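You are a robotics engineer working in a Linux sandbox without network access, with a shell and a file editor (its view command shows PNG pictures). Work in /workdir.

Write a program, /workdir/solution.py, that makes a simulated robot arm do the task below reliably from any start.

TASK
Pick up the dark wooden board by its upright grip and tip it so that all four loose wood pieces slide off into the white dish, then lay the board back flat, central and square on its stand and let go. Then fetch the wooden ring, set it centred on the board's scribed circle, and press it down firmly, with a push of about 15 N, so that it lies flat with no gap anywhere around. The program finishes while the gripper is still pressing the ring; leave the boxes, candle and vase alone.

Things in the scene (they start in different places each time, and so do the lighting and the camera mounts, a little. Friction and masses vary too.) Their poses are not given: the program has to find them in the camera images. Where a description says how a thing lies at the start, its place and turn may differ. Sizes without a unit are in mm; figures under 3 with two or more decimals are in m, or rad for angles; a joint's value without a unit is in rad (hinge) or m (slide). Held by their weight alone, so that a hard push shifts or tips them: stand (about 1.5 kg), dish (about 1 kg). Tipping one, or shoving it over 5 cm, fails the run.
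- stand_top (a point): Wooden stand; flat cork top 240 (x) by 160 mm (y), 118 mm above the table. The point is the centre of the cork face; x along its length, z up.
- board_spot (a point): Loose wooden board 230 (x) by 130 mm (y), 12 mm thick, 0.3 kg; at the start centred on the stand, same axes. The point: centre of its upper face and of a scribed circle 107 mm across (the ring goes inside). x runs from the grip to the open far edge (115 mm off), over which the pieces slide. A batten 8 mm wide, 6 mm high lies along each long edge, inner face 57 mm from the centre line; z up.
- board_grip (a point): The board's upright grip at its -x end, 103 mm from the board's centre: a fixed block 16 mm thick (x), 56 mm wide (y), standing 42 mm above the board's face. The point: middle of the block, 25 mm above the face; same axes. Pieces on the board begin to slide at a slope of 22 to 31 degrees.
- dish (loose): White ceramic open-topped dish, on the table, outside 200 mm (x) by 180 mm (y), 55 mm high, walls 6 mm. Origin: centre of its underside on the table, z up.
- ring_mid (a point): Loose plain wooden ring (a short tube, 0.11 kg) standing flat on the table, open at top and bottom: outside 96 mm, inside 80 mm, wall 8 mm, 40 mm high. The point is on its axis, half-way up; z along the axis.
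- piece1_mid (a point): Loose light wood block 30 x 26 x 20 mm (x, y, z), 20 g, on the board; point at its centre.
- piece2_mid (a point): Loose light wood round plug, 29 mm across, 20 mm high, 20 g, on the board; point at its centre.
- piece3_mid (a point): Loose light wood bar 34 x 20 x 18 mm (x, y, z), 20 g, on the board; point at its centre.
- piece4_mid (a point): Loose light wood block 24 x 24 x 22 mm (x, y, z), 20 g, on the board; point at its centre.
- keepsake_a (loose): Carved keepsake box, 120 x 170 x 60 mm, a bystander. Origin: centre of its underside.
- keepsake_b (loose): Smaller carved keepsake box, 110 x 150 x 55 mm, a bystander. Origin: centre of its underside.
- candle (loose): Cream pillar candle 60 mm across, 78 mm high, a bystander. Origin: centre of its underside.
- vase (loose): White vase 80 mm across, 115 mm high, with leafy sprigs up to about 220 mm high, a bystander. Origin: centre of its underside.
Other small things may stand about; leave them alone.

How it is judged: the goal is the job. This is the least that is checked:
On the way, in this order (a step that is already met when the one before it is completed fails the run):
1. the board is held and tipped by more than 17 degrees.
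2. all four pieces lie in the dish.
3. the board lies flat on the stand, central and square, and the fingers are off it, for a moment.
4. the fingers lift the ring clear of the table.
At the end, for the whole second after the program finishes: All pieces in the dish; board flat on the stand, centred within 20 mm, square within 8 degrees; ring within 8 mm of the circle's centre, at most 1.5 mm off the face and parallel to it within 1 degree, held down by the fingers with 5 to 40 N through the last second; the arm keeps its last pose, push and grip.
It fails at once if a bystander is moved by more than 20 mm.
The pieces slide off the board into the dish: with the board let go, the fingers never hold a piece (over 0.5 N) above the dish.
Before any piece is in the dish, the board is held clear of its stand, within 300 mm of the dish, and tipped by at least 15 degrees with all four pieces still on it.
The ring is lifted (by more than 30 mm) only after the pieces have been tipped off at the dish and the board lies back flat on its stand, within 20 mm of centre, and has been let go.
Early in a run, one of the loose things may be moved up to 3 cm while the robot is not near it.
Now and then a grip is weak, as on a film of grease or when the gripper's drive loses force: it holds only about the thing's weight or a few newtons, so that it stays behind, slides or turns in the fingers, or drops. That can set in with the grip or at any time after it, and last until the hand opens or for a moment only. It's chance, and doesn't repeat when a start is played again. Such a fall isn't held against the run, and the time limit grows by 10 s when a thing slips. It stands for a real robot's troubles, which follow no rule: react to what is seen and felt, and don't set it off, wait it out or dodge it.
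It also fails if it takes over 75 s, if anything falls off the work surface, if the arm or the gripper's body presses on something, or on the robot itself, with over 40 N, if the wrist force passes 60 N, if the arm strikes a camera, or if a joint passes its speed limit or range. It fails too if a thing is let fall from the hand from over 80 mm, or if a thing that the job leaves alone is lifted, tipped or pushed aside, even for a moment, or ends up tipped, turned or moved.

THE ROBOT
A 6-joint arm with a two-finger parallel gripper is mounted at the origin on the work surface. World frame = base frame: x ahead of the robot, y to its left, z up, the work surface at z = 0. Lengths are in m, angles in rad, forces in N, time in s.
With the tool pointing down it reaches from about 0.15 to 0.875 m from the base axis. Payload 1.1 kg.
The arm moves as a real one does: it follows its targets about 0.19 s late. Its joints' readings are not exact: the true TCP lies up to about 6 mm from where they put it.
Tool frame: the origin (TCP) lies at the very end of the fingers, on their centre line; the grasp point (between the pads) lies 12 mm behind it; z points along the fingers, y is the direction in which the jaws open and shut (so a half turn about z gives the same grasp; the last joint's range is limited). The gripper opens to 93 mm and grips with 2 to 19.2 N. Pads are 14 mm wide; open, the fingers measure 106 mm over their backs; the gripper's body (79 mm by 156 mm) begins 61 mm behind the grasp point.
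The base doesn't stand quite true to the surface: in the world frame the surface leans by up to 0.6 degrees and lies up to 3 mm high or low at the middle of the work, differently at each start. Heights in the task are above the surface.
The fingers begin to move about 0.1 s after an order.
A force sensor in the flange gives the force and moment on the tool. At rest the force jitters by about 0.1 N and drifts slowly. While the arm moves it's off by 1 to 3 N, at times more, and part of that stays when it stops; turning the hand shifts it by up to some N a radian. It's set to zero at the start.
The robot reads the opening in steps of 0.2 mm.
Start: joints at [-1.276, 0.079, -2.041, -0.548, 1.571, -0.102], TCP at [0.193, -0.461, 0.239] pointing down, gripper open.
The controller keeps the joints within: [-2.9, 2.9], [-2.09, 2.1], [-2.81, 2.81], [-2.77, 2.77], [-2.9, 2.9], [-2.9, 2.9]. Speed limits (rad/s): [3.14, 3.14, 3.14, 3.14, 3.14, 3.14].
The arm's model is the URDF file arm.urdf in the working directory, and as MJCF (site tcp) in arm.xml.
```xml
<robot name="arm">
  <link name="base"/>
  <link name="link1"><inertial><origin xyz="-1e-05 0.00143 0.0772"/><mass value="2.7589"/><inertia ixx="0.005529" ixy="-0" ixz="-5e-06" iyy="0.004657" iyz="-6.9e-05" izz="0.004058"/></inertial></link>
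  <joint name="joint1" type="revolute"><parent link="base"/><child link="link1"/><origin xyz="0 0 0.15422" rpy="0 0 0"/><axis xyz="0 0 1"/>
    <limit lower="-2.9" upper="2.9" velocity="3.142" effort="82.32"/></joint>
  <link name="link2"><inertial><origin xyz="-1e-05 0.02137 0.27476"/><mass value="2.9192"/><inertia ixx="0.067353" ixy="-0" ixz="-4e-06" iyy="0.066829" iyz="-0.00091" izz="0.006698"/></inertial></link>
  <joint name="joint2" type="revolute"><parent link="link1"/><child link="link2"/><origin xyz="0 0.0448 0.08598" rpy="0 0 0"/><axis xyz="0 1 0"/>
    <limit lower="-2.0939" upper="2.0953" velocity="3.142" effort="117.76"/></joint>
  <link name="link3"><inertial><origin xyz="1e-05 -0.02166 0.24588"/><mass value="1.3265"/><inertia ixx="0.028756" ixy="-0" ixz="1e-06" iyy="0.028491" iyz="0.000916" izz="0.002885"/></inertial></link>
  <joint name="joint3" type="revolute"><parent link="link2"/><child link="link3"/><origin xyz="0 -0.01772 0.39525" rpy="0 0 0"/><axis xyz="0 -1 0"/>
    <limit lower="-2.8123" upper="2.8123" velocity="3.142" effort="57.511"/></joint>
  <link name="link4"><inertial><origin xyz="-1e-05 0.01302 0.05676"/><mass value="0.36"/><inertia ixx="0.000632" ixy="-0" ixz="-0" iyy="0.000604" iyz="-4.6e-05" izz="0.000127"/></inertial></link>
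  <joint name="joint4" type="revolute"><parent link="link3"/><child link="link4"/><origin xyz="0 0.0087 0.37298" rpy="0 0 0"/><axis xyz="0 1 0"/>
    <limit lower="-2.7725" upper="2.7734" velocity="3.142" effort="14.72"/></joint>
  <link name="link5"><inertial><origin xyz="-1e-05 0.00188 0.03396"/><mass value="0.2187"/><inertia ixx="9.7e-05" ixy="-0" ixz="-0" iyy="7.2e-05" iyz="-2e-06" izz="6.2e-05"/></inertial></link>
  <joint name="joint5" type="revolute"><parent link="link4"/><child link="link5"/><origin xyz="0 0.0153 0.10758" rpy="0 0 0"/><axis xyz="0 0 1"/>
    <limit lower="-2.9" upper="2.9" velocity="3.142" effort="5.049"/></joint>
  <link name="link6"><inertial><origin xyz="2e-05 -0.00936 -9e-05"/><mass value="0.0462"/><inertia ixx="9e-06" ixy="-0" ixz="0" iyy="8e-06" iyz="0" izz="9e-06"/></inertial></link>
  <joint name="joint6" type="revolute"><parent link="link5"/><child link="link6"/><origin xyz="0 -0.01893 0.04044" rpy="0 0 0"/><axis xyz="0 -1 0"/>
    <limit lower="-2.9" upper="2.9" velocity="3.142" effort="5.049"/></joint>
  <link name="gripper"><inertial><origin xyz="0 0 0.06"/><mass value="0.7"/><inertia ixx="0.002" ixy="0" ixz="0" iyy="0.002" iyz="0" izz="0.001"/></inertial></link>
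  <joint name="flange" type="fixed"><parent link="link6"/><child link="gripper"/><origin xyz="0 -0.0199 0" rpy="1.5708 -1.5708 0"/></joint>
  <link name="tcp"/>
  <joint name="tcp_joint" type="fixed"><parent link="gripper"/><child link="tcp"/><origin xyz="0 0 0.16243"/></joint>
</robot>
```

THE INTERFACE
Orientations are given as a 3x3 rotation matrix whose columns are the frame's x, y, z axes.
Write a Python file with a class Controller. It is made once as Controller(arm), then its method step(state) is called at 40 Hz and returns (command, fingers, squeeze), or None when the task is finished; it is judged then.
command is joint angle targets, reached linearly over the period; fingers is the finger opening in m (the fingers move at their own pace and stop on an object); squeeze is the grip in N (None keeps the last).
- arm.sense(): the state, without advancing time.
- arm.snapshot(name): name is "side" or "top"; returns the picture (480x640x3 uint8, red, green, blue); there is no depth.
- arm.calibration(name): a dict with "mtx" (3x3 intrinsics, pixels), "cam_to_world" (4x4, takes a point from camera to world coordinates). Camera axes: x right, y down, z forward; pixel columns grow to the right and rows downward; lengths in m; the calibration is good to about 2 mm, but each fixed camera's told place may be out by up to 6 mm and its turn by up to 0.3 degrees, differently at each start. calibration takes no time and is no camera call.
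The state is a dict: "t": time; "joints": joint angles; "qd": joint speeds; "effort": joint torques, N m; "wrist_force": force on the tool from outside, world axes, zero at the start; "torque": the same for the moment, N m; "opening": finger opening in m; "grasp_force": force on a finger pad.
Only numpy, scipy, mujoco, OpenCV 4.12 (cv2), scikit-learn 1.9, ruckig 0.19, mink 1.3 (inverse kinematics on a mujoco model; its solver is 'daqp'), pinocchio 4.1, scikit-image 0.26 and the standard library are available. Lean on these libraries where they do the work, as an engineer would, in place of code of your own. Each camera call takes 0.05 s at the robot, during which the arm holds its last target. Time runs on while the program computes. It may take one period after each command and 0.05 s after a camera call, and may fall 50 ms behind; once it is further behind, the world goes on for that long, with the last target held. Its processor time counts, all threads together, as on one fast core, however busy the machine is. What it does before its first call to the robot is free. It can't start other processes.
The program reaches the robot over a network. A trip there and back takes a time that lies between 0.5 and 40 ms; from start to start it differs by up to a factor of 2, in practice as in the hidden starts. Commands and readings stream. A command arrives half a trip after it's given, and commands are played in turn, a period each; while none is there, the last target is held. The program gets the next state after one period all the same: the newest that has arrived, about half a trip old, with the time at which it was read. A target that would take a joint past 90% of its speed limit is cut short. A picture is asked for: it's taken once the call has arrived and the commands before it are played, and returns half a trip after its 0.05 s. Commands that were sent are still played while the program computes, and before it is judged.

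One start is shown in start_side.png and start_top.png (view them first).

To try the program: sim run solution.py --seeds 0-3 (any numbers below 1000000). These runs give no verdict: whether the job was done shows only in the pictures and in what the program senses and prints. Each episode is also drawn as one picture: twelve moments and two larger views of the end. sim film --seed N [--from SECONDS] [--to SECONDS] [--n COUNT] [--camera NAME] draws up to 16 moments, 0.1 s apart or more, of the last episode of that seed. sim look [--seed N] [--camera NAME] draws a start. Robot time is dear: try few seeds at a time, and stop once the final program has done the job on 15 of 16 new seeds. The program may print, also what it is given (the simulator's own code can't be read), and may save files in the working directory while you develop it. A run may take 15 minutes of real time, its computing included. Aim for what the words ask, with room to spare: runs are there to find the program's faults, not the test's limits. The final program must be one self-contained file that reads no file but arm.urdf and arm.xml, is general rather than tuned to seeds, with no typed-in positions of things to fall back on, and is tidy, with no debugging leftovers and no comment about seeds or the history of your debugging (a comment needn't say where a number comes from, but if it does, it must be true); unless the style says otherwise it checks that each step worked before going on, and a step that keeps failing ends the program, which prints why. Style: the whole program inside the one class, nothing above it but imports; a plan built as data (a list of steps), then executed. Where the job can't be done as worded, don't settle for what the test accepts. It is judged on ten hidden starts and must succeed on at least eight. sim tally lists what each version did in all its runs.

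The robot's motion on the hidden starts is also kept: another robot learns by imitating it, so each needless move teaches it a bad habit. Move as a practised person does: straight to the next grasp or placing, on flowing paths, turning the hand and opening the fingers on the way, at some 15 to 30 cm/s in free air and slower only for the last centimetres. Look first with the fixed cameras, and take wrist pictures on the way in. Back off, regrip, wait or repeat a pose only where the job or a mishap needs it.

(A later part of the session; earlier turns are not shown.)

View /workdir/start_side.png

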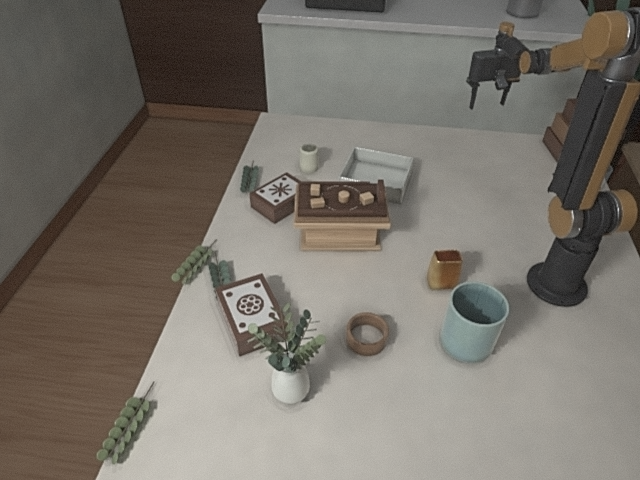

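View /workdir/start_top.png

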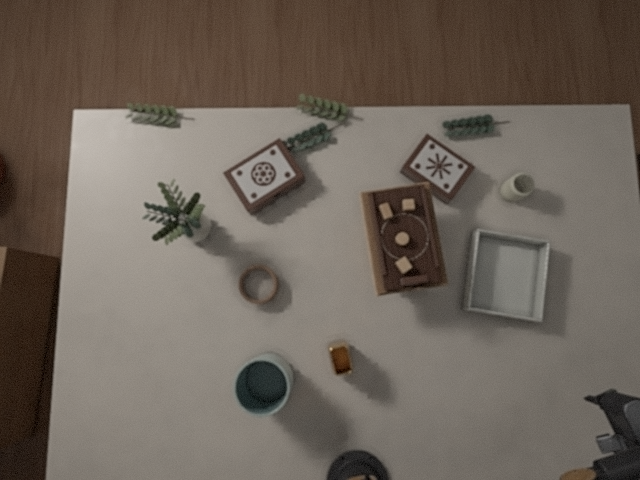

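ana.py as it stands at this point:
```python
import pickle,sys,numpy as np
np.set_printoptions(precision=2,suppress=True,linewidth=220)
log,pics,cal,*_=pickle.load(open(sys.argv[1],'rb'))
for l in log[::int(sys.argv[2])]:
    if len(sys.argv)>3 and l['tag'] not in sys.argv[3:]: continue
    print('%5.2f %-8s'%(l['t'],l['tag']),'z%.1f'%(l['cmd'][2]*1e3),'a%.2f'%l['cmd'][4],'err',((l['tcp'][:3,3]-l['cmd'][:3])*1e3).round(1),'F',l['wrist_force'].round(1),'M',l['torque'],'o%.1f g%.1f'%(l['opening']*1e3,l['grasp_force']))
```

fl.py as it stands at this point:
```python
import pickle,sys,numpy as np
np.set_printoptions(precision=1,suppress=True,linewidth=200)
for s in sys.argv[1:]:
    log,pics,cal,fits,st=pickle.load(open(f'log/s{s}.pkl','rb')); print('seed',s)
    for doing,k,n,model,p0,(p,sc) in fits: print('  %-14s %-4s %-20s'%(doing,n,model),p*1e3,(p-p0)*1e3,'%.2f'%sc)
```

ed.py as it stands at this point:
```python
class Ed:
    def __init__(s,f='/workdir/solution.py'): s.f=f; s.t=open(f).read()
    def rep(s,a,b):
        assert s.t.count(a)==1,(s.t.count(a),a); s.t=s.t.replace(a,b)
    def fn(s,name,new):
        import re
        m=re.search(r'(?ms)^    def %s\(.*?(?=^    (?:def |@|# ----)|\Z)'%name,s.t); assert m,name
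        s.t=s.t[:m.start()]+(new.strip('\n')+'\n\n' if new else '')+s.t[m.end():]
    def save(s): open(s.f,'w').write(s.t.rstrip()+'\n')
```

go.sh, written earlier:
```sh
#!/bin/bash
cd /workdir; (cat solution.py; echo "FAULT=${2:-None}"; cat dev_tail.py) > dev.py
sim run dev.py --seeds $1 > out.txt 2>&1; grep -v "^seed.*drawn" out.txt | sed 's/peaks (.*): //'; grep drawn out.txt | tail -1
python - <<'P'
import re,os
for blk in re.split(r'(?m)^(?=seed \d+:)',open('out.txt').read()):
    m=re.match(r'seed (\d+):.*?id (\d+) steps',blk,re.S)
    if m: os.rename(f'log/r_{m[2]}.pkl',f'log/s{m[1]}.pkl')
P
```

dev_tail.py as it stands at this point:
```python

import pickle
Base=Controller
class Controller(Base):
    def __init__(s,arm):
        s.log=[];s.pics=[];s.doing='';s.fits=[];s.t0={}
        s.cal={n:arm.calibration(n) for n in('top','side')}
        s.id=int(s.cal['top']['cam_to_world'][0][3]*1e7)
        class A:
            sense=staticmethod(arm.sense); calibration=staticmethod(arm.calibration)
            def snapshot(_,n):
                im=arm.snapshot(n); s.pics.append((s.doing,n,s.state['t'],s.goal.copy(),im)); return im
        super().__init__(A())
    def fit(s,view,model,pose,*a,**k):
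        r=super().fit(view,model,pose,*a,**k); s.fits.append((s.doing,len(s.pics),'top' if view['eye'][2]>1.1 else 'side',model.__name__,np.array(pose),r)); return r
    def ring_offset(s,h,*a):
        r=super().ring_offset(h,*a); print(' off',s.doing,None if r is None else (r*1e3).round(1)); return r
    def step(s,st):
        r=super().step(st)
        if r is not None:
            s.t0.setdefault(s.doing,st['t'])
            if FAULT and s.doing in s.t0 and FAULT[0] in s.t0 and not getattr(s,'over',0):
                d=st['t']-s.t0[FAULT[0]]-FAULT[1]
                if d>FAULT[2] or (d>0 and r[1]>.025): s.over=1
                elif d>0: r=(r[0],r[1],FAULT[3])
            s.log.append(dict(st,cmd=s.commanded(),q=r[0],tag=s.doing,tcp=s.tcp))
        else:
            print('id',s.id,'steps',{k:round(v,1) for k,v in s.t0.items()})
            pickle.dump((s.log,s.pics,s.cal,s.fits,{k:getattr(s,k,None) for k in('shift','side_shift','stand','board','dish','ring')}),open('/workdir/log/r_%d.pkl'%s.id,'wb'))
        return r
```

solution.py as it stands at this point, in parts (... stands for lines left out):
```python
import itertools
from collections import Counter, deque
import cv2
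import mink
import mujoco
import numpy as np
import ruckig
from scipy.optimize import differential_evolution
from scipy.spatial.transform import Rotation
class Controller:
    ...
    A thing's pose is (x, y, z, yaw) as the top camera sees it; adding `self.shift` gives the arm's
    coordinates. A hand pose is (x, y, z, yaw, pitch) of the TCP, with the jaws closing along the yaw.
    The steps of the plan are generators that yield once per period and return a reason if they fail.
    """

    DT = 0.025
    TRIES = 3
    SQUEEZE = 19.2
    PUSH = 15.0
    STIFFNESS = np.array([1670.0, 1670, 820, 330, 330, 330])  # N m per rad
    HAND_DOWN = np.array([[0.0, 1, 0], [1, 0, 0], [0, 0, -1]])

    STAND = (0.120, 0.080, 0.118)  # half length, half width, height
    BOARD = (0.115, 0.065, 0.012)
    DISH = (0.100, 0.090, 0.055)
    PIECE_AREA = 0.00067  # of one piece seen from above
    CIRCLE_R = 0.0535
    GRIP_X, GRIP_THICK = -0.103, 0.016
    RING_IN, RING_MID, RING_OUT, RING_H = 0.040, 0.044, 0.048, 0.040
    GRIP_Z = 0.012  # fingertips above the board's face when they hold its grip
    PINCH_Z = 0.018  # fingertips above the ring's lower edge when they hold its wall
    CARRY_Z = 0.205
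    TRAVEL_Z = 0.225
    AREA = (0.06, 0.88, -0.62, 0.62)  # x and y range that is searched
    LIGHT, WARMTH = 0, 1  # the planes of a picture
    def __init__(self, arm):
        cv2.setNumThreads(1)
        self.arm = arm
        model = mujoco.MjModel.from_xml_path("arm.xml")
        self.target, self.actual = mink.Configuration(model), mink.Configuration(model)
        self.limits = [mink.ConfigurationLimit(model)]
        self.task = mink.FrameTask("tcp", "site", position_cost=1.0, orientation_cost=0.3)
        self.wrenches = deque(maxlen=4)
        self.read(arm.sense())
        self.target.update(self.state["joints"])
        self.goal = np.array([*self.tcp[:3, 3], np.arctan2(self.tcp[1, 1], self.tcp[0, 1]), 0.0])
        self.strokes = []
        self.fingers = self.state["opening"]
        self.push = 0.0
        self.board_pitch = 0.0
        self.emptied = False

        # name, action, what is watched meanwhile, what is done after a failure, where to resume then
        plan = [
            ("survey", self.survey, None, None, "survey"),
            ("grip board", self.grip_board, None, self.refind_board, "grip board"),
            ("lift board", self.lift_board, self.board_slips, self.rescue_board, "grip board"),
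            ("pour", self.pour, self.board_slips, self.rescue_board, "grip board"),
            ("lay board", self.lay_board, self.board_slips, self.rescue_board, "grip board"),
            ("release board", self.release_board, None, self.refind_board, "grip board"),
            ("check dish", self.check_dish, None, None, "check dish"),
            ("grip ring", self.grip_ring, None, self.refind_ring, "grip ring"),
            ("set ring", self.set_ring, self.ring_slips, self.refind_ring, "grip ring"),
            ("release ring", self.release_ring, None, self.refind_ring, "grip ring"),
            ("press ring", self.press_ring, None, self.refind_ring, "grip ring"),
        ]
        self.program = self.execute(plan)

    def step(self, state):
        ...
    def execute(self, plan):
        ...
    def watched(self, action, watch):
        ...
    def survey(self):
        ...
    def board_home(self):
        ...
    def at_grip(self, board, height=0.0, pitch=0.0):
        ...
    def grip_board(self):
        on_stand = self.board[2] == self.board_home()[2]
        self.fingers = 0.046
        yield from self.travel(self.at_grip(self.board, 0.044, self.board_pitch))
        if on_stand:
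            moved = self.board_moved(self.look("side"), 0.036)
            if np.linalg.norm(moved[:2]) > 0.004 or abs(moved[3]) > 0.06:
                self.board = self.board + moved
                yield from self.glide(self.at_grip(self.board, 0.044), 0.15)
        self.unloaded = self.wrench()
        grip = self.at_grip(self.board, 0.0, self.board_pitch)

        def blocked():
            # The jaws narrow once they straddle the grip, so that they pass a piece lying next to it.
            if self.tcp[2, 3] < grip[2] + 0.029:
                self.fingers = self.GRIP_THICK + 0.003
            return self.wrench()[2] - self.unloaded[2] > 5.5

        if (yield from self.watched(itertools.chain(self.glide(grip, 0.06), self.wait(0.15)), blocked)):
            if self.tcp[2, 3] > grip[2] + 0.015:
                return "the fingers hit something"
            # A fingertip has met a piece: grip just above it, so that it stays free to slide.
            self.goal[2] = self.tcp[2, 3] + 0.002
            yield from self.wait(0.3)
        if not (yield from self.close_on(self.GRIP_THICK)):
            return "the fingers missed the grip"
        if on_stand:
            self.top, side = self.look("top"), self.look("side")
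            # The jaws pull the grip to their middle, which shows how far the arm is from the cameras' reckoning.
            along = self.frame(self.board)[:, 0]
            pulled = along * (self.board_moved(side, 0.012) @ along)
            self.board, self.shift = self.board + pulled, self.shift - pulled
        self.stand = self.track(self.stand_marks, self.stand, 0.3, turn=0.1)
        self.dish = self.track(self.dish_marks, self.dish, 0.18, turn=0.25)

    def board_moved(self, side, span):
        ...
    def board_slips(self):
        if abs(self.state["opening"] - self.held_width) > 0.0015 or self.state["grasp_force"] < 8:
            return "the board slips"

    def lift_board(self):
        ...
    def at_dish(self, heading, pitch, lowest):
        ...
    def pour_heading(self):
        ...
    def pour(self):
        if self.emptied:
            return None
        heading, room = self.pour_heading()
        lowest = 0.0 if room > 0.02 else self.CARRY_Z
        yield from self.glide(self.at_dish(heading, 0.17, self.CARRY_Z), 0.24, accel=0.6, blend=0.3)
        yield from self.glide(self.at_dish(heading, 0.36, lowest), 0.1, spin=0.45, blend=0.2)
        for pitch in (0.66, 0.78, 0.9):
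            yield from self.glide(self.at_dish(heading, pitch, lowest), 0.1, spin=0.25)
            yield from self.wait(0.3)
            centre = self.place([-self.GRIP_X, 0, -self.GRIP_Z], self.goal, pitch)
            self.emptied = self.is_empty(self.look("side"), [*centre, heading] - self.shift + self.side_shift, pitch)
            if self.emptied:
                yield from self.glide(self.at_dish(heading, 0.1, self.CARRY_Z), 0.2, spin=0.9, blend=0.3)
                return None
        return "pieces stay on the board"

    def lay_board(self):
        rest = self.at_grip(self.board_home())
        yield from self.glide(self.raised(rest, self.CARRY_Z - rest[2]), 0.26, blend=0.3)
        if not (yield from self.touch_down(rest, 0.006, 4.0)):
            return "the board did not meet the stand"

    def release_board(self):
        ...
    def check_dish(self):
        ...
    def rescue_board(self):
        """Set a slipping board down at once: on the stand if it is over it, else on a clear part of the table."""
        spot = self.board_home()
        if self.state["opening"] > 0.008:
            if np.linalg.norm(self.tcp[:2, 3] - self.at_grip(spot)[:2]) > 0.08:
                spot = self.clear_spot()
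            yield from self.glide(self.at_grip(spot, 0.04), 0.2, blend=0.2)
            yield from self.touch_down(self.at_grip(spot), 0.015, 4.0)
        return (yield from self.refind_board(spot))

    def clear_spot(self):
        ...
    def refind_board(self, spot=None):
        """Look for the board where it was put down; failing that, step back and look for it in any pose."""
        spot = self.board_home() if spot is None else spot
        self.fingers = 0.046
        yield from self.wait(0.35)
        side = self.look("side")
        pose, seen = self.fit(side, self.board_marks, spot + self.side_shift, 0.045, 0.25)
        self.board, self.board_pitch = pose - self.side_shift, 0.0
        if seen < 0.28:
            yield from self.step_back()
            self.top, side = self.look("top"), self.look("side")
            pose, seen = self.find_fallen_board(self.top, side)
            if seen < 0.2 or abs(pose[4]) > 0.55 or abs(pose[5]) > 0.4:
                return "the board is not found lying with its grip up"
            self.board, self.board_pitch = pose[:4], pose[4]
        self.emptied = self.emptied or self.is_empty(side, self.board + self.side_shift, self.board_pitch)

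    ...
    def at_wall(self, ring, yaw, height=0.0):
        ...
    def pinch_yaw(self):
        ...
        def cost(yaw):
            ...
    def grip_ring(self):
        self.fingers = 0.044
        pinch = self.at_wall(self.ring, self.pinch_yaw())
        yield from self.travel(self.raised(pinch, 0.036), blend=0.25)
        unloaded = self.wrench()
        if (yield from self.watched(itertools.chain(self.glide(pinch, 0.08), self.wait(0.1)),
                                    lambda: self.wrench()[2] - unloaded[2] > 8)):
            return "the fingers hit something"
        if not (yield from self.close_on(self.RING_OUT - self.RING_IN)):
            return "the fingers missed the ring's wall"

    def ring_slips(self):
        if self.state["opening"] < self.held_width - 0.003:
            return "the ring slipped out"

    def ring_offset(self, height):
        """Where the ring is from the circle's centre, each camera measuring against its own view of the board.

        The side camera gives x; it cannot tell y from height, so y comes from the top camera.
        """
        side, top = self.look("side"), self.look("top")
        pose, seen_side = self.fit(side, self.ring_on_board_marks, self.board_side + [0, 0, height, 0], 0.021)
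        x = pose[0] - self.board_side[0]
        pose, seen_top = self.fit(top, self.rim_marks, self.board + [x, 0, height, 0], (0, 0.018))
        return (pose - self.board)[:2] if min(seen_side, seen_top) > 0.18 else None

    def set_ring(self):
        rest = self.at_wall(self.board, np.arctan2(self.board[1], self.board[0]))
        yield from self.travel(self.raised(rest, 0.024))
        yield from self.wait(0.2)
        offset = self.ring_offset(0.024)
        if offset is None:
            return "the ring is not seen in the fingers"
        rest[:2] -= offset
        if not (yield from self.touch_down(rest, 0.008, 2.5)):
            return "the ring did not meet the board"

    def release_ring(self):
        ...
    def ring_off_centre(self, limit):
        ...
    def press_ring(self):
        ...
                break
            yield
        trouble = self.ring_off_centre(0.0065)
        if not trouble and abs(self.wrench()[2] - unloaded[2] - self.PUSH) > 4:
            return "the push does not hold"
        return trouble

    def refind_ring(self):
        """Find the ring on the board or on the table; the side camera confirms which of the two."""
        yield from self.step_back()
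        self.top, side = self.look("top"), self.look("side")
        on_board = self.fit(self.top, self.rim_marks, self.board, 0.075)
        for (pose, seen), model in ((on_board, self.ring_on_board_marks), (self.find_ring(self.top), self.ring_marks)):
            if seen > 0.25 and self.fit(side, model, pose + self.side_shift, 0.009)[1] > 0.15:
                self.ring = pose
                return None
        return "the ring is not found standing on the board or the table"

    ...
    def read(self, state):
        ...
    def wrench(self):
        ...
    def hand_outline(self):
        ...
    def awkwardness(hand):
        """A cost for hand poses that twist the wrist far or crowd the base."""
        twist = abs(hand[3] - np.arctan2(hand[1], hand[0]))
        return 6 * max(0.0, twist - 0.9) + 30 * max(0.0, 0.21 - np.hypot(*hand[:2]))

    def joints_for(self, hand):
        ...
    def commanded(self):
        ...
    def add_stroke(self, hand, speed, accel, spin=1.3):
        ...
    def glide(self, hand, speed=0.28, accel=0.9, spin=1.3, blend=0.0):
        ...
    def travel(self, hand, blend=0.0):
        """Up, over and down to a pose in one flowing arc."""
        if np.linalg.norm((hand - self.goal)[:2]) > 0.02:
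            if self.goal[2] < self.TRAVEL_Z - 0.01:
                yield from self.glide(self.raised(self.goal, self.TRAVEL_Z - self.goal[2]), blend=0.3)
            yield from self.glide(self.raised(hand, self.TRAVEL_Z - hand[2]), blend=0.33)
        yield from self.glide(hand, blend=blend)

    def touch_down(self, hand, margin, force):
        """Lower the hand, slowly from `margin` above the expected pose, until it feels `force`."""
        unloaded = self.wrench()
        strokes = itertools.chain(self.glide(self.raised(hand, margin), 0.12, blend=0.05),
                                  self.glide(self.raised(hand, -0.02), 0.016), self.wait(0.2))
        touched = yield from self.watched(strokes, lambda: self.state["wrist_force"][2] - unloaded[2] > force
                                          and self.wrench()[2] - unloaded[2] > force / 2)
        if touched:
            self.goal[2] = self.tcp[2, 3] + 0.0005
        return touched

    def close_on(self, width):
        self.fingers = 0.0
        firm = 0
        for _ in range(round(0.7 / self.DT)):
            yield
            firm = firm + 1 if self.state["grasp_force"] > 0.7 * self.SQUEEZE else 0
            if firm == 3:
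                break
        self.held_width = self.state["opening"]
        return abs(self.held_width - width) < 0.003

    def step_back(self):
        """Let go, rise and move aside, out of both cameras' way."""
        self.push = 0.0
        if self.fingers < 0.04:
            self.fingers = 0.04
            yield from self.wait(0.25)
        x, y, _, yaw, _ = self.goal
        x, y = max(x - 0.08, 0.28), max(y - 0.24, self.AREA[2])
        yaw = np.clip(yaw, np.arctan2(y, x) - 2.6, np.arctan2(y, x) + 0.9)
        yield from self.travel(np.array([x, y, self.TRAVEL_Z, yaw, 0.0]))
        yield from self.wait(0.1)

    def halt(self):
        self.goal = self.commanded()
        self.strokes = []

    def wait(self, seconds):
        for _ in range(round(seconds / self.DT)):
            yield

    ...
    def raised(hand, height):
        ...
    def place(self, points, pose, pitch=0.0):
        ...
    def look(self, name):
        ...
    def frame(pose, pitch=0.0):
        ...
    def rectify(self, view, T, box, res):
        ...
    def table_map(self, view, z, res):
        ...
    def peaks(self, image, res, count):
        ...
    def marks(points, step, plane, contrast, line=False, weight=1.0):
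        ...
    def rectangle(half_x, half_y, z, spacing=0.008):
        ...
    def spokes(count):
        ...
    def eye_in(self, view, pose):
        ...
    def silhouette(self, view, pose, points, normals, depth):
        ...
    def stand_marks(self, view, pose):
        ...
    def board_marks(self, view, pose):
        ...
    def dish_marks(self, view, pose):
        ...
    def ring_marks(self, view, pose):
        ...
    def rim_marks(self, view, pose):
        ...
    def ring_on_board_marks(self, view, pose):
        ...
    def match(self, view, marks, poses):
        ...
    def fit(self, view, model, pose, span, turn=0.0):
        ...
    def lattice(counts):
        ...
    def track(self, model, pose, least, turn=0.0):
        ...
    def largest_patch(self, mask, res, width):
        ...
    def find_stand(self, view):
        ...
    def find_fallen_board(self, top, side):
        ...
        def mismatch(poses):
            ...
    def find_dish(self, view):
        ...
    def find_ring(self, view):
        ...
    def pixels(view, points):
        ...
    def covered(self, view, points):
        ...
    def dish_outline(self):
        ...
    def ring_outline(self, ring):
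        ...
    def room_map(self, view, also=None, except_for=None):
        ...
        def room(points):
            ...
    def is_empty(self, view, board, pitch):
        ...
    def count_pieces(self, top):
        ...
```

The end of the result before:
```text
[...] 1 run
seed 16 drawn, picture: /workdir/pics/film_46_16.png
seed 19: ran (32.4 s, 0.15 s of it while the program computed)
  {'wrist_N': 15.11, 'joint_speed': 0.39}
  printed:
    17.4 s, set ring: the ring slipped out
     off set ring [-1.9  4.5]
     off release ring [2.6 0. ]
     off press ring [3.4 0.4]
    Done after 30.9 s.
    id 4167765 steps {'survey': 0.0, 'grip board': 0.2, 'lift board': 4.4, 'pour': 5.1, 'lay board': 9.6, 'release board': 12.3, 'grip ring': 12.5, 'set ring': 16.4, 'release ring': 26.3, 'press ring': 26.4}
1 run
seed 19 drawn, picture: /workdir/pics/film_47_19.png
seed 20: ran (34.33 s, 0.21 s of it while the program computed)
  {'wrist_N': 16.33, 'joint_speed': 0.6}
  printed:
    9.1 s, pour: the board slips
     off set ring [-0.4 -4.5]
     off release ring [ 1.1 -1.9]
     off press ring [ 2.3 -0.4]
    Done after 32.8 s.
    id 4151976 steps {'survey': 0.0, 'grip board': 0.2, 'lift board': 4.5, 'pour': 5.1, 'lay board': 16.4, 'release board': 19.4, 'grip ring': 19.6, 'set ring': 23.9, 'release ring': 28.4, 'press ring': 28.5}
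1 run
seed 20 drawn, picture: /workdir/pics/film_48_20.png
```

```bash
cd /workdir; python ana.py log/s16.pkl 2 'lift board' | head -36; python - <<'E'
import pickle,numpy as np
np.set_printoptions(precision=2,suppress=True,linewidth=200)
log=pickle.load(open('log/s16.pkl','rb'))[0]
i=np.argmax([np.linalg.norm(l['wrist_force']) for l in log])
for l in log[i-16:i+6:2]: print('%.2f'%l['t'],l['tag'],l['cmd'],l['tcp'][:3,3]*1e3,l['wrist_force'],l['opening'],l['grasp_force'])
E
python fl.py 16 | head -24
```

View /workdir/pics/film_46_16.png

```text
 4.56 lift board z142.1 a0.00 err [0.1 0.  0. ] F [0.1 5.4 0.5] M [0.25 0.18 0.16] o16.0 g9.6
 4.61 lift board z143.1 a0.00 err [ 0.1 -0.  -1. ] F [0.  5.1 0.6] M [0.26 0.16 0.15] o16.0 g8.8
 4.66 lift board z145.6 a0.00 err [ 0.1  0.  -3.5] F [0.  5.3 0.6] M [0.25 0.13 0.15] o16.0 g8.7
 4.71 lift board z150.1 a0.00 err [ 0.1  0.  -8. ] F [0.3 5.1 0.6] M [0.26 0.12 0.16] o16.0 g8.7
 4.76 lift board z156.3 a0.00 err [  0.1   0.  -14.3] F [2.8 5.5 0.2] M [ 0.24 -0.26  0.16] o16.0 g8.7
 4.81 lift board z163.6 a0.00 err [ -0.8   0.3 -21.4] F [ 2.4  5.2 -1.3] M [ 0.23 -0.22  0.14] o16.0 g8.7
 4.86 lift board z171.1 a0.00 err [ -1.5   0.4 -27.1] F [ 2.5  4.9 -1.6] M [ 0.24 -0.28  0.13] o16.0 g8.7
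 4.91 lift board z178.6 a0.00 err [ -1.5   0.4 -30.7] F [ 0.6  5.1 -1.7] M [ 0.25 -0.08  0.12] o16.0 g8.7
 4.96 lift board z186.0 a0.00 err [ -1.4   0.4 -33. ] F [ 0.6  5.2 -1.2] M [0.26 0.01 0.12] o16.0 g8.7
 5.01 lift board z193.0 a0.00 err [ -1.4   0.4 -33.9] F [-0.   5.6 -2.2] M [0.26 0.1  0.12] o16.0 g8.7
 5.06 lift board z198.6 a0.00 err [ -1.3   0.3 -32.8] F [-0.4  5.3 -2.6] M [0.29 0.18 0.13] o15.8 g8.7
 5.11 lift board z201.3 a0.00 err [ -1.    0.2 -28.5] F [-0.4  5.8 -1.2] M [0.29 0.14 0.13] o15.0 g8.4
 5.16 lift board z200.5 a0.00 err [  0.1  -0.2 -20.2] F [1.9 5.5 0.9] M [ 0.26 -0.06  0.14] o5.4 g0.0
 5.21 lift board z196.9 a0.00 err [ 1.4 -0.8 -9.7] F [0.5 5.3 0.9] M [ 0.27 -0.05  0.13] o1.9 g0.0
 5.26 lift board z192.1 a0.00 err [ 2.5 -1.4  0.5] F [1.2 5.  0.6] M [ 0.25 -0.07  0.13] o0.6 g0.0
 5.31 lift board z187.5 a0.00 err [ 3.2 -1.8  8.2] F [1.2 5.2 0.3] M [ 0.23 -0.05  0.13] o0.5 g0.0
 5.36 lift board z183.6 a0.00 err [ 3.6 -1.9 13. ] F [1.3 5.1 0.6] M [ 0.24 -0.06  0.12] o0.5 g0.0
 5.41 lift board z180.1 a0.00 err [ 3.6 -1.8 15.6] F [1.3 5.1 0.4] M [ 0.24 -0.07  0.13] o0.5 g0.0
 5.46 lift board z176.0 a0.00 err [ 3.  -1.5 17.4] F [1.1 5.5 0.5] M [ 0.23 -0.06  0.13] o0.5 g0.0
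 5.51 lift board z171.1 a0.00 err [ 2.  -1.  18.7] F [ 1.5  5.4 -0. ] M [ 0.27 -0.07  0.14] o0.5 g0.0
 5.56 lift board z165.9 a0.00 err [ 1.2 -0.6 19.9] F [1.2 5.8 0.5] M [ 0.26 -0.03  0.13] o0.5 g0.0
 5.61 lift board z161.4 a0.00 err [ 0.8 -0.4 20.4] F [0.6 5.4 0.2] M [ 0.26 -0.03  0.13] o0.5 g0.0
 5.66 lift board z158.4 a0.00 err [ 0.6 -0.2 19.2] F [0.9 5.9 0.7] M [ 0.27 -0.07  0.15] o0.5 g0.0
 5.71 lift board z174.2 a0.00 err [ 0.8 -0.3 -0.5] F [-15.2   8.1  26.5] M [0.74 2.73 0.12] o0.5 g14.2
 5.76 lift board z174.2 a0.00 err [ 4.4 -1.3 -0.6] F [-13.5   7.4  35.8] M [0.59 2.5  0.15] o0.5 g17.7
 5.81 lift board z174.2 a0.00 err [ 6.6 -1.8 -0.7] F [-15.2   7.5  41.2] M [0.63 2.78 0.14] o0.5 g20.7
 5.86 lift board z174.2 a0.00 err [ 6.2 -1.7 -0.5] F [ 2.3  4.6 15.2] M [ 0.05 -0.28  0.12] o2.5 g7.3
 5.91 lift board z174.2 a0.00 err [ 4.  -1.3 -0.7] F [-7.1  5.3 17.6] M [0.21 1.2  0.13] o12.3 g8.8
 5.96 lift board z174.2 a0.00 err [ 2.5 -0.9 -0.6] F [-3.9  5.8  9.6] M [0.24 0.67 0.12] o25.6 g4.8
 6.01 lift board z174.2 a0.00 err [ 1.7 -0.6 -0.5] F [-1.8  6.   6.3] M [0.27 0.36 0.14] o38.1 g3.3
 8.63 lift board z142.0 a0.00 err [0.1 0.1 0.3] F [-0.9  6.5  1.7] M [0.37 0.28 0.21] o16.0 g19.2
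 8.84 lift board z142.5 a0.00 err [ 0.1  0.1 -0.1] F [-1.7  6.4  2.3] M [0.41 0.42 0.21] o16.0 g19.2
 8.89 lift board z144.1 a0.00 err [ 0.1  0.1 -1.7] F [-3.1  6.8  4.6] M [0.44 0.63 0.21] o16.0 g19.2
 8.94 lift board z147.6 a0.00 err [ 0.1  0.1 -5.2] F [-2.8  6.7  4.1] M [0.45 0.62 0.21] o16.0 g19.2
 8.99 lift board z153.0 a0.00 err [  0.1   0.  -10.7] F [-2.6  6.9  4.3] M [0.44 0.56 0.21] o16.0 g19.2
 9.04 lift board z159.9 a0.00 err [ -0.1   0.1 -17.5] F [ 2.3  6.3 -0.4] M [ 0.32 -0.25  0.18] o16.0 g19.1
5.38 lift board [ 0.42 -0.04  0.18 -0.1   0.  ] [423.55 -46.23 196.29] [1.31 5.04 0.03] 0.000474 0.0
5.43 lift board [ 0.42 -0.04  0.18 -0.1   0.  ] [423.05 -45.87 194.73] [1.17 5.43 0.87] 0.000474 0.0
5.48 lift board [ 0.42 -0.04  0.17 -0.1   0.  ] [422.19 -45.41 191.64] [1.   5.3  0.25] 0.000474 0.0
5.53 lift board [ 0.42 -0.04  0.17 -0.1   0.  ] [421.26 -44.97 187.82] [0.5  5.59 0.19] 0.000474 0.0
5.58 lift board [ 0.42 -0.04  0.16 -0.1   0.  ] [420.63 -44.65 183.88] [0.85 5.81 0.36] 0.000474 0.0
5.63 lift board [ 0.42 -0.04  0.16 -0.1   0.  ] [420.33 -44.47 179.78] [0.09 5.48 0.68] 0.000474 0.0
5.68 lift board [ 0.42 -0.04  0.16 -0.1   0.  ] [420.15 -44.37 175.36] [0.45 5.82 0.33] 0.000474 0.0
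5.73 lift board [ 0.42 -0.04  0.17 -0.1   0.  ] [422.45 -45.04 173.7 ] [-10.47   7.13  30.12] 0.000474 15.096956418647096
5.78 lift board [ 0.42 -0.04  0.17 -0.1   0.  ] [425.54 -45.81 173.6 ] [-16.51   7.67  41.51] 0.000474 20.971941795032762
5.83 lift board [ 0.42 -0.04  0.17 -0.1   0.  ] [426.2  -45.98 173.65] [-5.25  5.6  27.24] 0.000474 13.838977711857297
5.88 lift board [ 0.42 -0.04  0.17 -0.1   0.  ] [424.62 -45.74 173.5 ] [-10.71   6.42  22.7 ] 0.006794 11.854426097052055
seed 16
  survey         top  stand_marks          [520.5 -53.3 118.  -87.5] [0.4 0.4 0.  7.5] 0.66
  survey         top  board_marks          [522.4 -53.6 130.  -87.5] [ 1.9 -0.4  0.   0. ] 0.33
  survey         side board_marks          [531.  -59.6 130.  -87.5] [ 8.6 -6.   0.  -0. ] 0.47
  survey         top  dish_marks           [354.2 225.2   0.  -42.5] [ 14.2   5.3   0.  -42.5] 0.57
  survey         top  ring_marks           [ 477.1 -281.1    0.     0. ] [ 1.1 -1.1  0.   0. ] 0.56
  survey         top  ring_marks           [ 735.4 -207.2    0.     0. ] [3.4 0.8 0.  0. ] 0.20
  grip board     side board_marks          [531.  -59.3 130.  -85. ] [0.  0.4 0.  2.5] 0.45
  grip board     side board_marks          [534. -60. 130. -95.] [ 3.  -0.4  0.  -7.5] 0.47
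  grip board     top  stand_marks          [520.9 -52.5 118.  -98.7] [  0.4   0.8   0.  -11.3] 0.62
  grip board     top  dish_marks           [355.  254.9   0.  -42.5] [ 0.7 29.6  0.  -0. ] 0.54
  lift board     side board_marks          [554.3 -60.8 130.  -86.2] [24.8 -2.3  0.  12.5] 0.40
  grip board     side board_marks          [554.3 -60.4 130.  -86.2] [ 0.   0.4  0.  -0. ] 0.42
  grip board     side board_marks          [554.3 -60.4 130.  -71.2] [ 0.   0.4  0.  15. ] 0.42
  grip board     top  stand_marks          [541.9 -55.1 118.  -91.2] [21.  -2.6  0.   7.5] 0.50
  grip board     top  dish_marks           [354.6 254.9   0.  -42.5] [-0.4  0.   0.  -0. ] 0.54
  pour           side board_marks          [132.8 305.7  12.   76.9] [  17.3  -49.1    0.  -596.3] 0.36
  grip board     top  stand_marks          [541.9 -55.1 118.  -91.2] [ 0.  0.  0. -0.] 0.50
  grip board     top  dish_marks           [354.6 254.9   0.  -42.5] [ 0.  0.  0. -0.] 0.54
  release board  side board_marks          [ 552.4  -67.5  130.  -103.7] [  1.9  -6.4   0.  -12.5] 0.57
  release board  top  board_marks          [ 543.4  -61.1  130.  -103.7] [-0.4  0.4  0.   0. ] 0.39
  release board  top  ring_marks           [ 476.8 -280.4    0.     0. ] [-0.4  0.7  0.   0. ] 0.56
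  set ring       side ring_on_board_marks  [ 551.3  -80.6  154.  -103.7] [ -1.1 -13.1   0.    0. ] 0.45
  set ring       top  rim_marks            [ 542.3  -72.   154.  -103.7] [  0.  -10.9   0.    0. ] 0.56
```

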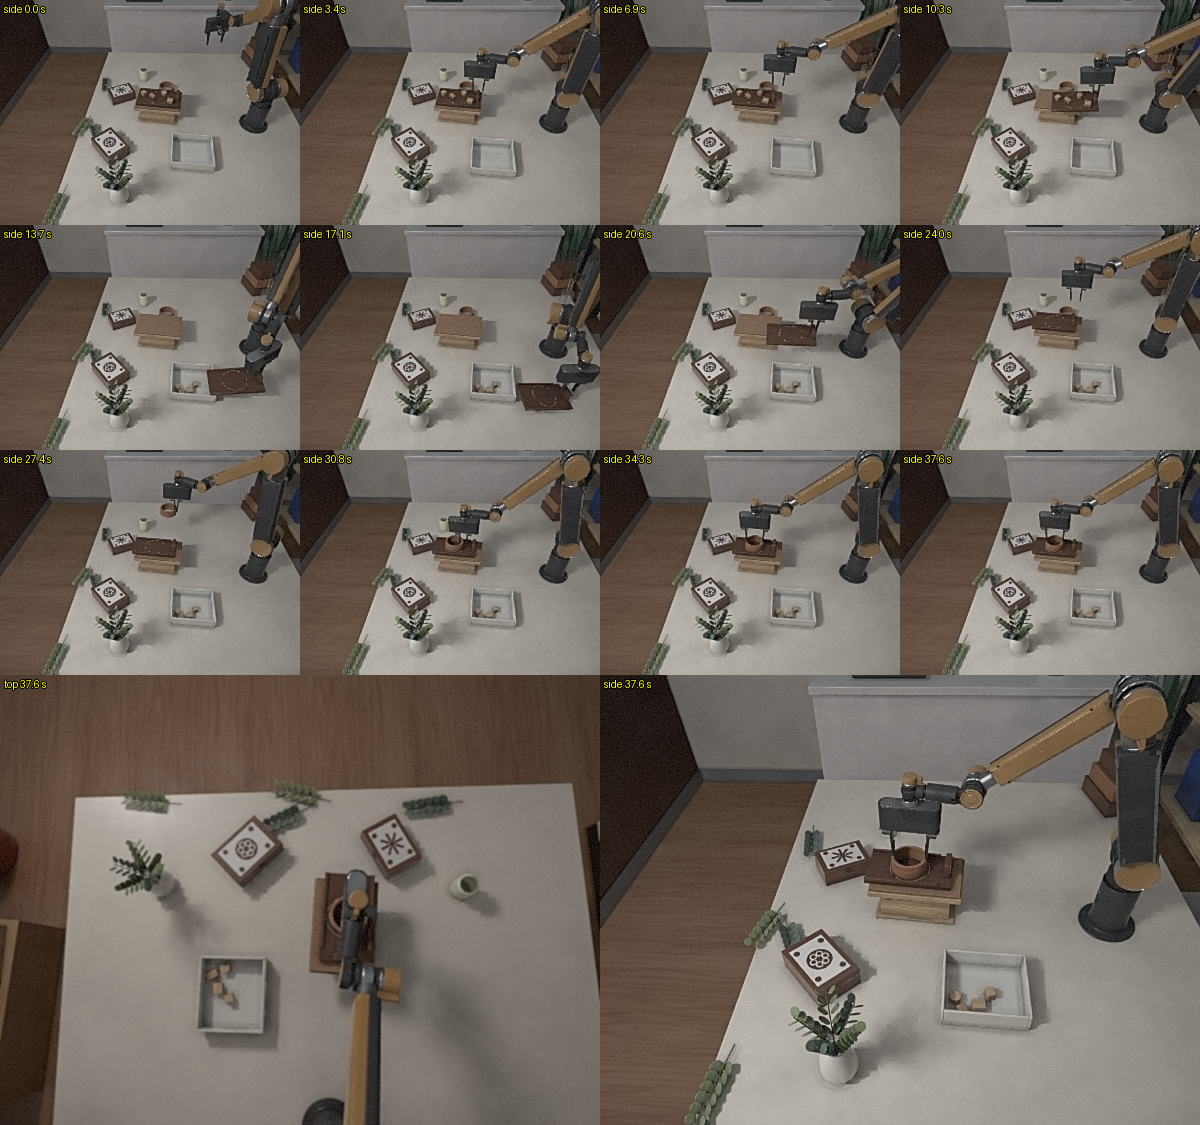

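```bash
cd /workdir; python - <<'E'
from ed import *
e=Ed()
e.rep("    SQUEEZE = 19.2\n","    SQUEEZE = 19.2\n    FIRM = 13.0  # least pad force of a sound grip\n")
e.rep('''        if not (yield from self.close_on(self.GRIP_THICK)):
            return "the fingers missed the grip"
''','''        trouble = yield from self.close_on(self.GRIP_THICK)
        if trouble:
            return trouble
''')
e.rep('''        if not (yield from self.close_on(self.RING_OUT - self.RING_IN)):
            return "the fingers missed the ring's wall"
''','''        return (yield from self.close_on(self.RING_OUT - self.RING_IN))
''')
e.fn('close_on','''
    def close_on(self, width):
        """Close on something `width` thick; a grip that feels weak is taken afresh."""
        for _ in range(2):
            self.fingers = 0.0
            firm = 0
            for _ in range(round(0.6 / self.DT)):
                yield
                firm = firm + 1 if self.state["grasp_force"] > self.FIRM else 0
                if firm == 3:
                    break
            self.held_width, self.held_at = self.state["opening"], self.goal.copy()
            if abs(self.held_width - width) > 0.003:
                return "the fingers missed their hold"
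            if firm:
                return None
            self.fingers = width + 0.012
            yield from self.wait(0.3)
        return "the grip is weak"

    def set_down(self, hand):
        """Bring a slipping thing down quickly; stop if it leaves the fingers first."""
        above = self.raised(hand, np.clip(self.goal[2] - hand[2], 0.015, 0.045))
        strokes = itertools.chain(self.glide(above, 0.25, accel=2.0, blend=0.1), self.touch_down(hand, 0.012, 4.0, 0.06))
        yield from self.watched(strokes, lambda: self.state["opening"] < self.held_width - 0.003)
''')
e.rep("def touch_down(self, hand, margin, force):","def touch_down(self, hand, margin, force, speed=0.12):")
e.rep("self.raised(hand, margin), 0.12, blend","self.raised(hand, margin), speed, blend")
e.rep('self.state["grasp_force"] < 8:','self.state["grasp_force"] < self.FIRM:')
e.rep('''        self.stand = self.track(self.stand_marks, self.stand, 0.3, turn=0.1)
        self.dish =''','''        self.dish =''')
e.rep('''            yield from self.wait(0.3)
            centre =''','''            yield from self.wait(0.2)
            self.look_at_bare_stand()
            centre =''')
e.rep('''    def lay_board(self):''','''    def look_at_bare_stand(self):
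        self.top = self.look("top")
        self.stand = self.track(self.stand_marks, self.stand, 0.4, turn=0.1)

    def lay_board(self):''')
e.rep('''        if self.state["opening"] > 0.008:
            if np.linalg.norm(self.tcp[:2, 3] - self.at_grip(spot)[:2]) > 0.08:
                spot = self.clear_spot()
            yield from self.glide(self.at_grip(spot, 0.04), 0.2, blend=0.2)
            yield from self.touch_down(self.at_grip(spot), 0.015, 4.0)
''','''        if np.linalg.norm(self.tcp[:2, 3] - self.at_grip(spot)[:2]) > 0.08:
            spot = self.clear_spot()
        yield from self.set_down(self.at_grip(spot))
''')
e.rep('''        self.emptied = self.emptied or''','''        if self.board[2] < self.STAND[2] - 0.03:
            self.look_at_bare_stand()
        self.emptied = self.emptied or''')
e.rep("30 * max(0.0, 0.21 - np.hypot(*hand[:2]))","30 * max(0.0, 0.3 - 0.5 * hand[2] - np.hypot(*hand[:2]))")
e.rep('''            return "the ring slipped out"
''','''            return "the ring slipped out"
        if self.state["grasp_force"] < self.FIRM and np.linalg.norm(self.tcp[:3, 3] - self.held_at[:3]) < 0.06:
            return "the ring slips"
''')
e.rep("self.ring_slips, self.refind_ring","self.ring_slips, self.rescue_ring")
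e.rep('''    def refind_ring(self):''','''    def rescue_ring(self):
        """A ring that has only just been lifted is put back before the fingers open."""
        if np.linalg.norm(self.tcp[:3, 3] - self.held_at[:3]) < 0.07:
            yield from self.set_down(self.held_at)
        elif np.linalg.norm(self.tcp[:2, 3] - self.board[:2]) < 0.08:
            yield from self.set_down(self.at_wall(self.board, self.goal[3]))
        return (yield from self.refind_ring())

    def refind_ring(self):''')
e.rep('"""A ring that has only just been lifted is put back before the fingers open."""','"""A ring that is still in the fingers is put down before they open."""')
e.rep("(0, 0.018))","(0, 0.021))")
e.save()
E
sed -i 's/^            s.log.append/            if st["grasp_force"]<15 and st["opening"]>.004 and s.fingers==0 and s.doing in ("lift board","pour","lay board","set ring") and not getattr(s,"said",0): s.said=1; print(" WEAK",s.doing,round(st["t"],2),round(st["grasp_force"],1))\n&/' dev_tail.py
./go.sh 21 "('grip board',0.0,0,2.0)" >/dev/null; cat out.txt | tail -8; ./go.sh 22 "('set ring',0.3,99,5.0)"; ./go.sh 23 "('lift board',0.25,99,4.0)"
```

```text
  printed:
     off set ring [0.4 4.5]
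     off release ring [1.1 0.8]
     off press ring [1.5 0.4]
    Done after 26.6 s.
    id 4333543 steps {'survey': 0.0, 'grip board': 0.3, 'lift board': 4.3, 'pour': 4.9, 'lay board': 10.1, 'release board': 13.5, 'grip ring': 13.7, 'set ring': 17.7, 'release ring': 22.3, 'press ring': 22.4}
seed 21 drawn, picture: /workdir/pics/film_49_21.png
1 run
seed 22: ran (34.49 s, 0.15 s of it while the program computed)
  {'wrist_N': 18.49, 'joint_speed': 0.32}
  printed:
    17.0 s, set ring: the ring slips
     WEAK set ring 17.0 5.3
     off set ring [0.  0.4]
     off release ring [1.1 0.4]
     off press ring [1.5 1.5]
    Done after 33.0 s.
    id 3998787 steps {'survey': 0.0, 'grip board': 0.2, 'lift board': 4.5, 'pour': 5.2, 'lay board': 9.8, 'release board': 12.6, 'grip ring': 12.8, 'set ring': 16.6, 'release ring': 28.5, 'press ring': 28.6}
1 run
seed 22 drawn, picture: /workdir/pics/film_50_22.png
seed 23: ran (31.28 s, 0.21 s of it while the program computed)
  {'wrist_N': 15.34, 'joint_speed': 0.36}
  printed:
    4.7 s, lift board: the board slips
     WEAK lift board 4.69 4.0
     off set ring [-3.  -9.4]
     off release ring [1.9 1.1]
     off press ring [3.4 0.4]
    Done after 29.8 s.
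    id 4086288 steps {'survey': 0.0, 'grip board': 0.2, 'lift board': 4.4, 'pour': 9.3, 'lay board': 14.1, 'release board': 17.1, 'grip ring': 17.2, 'set ring': 21.1, 'release ring': 25.5, 'press ring': 25.6}
1 run
seed 23 drawn, picture: /workdir/pics/film_51_23.png
```

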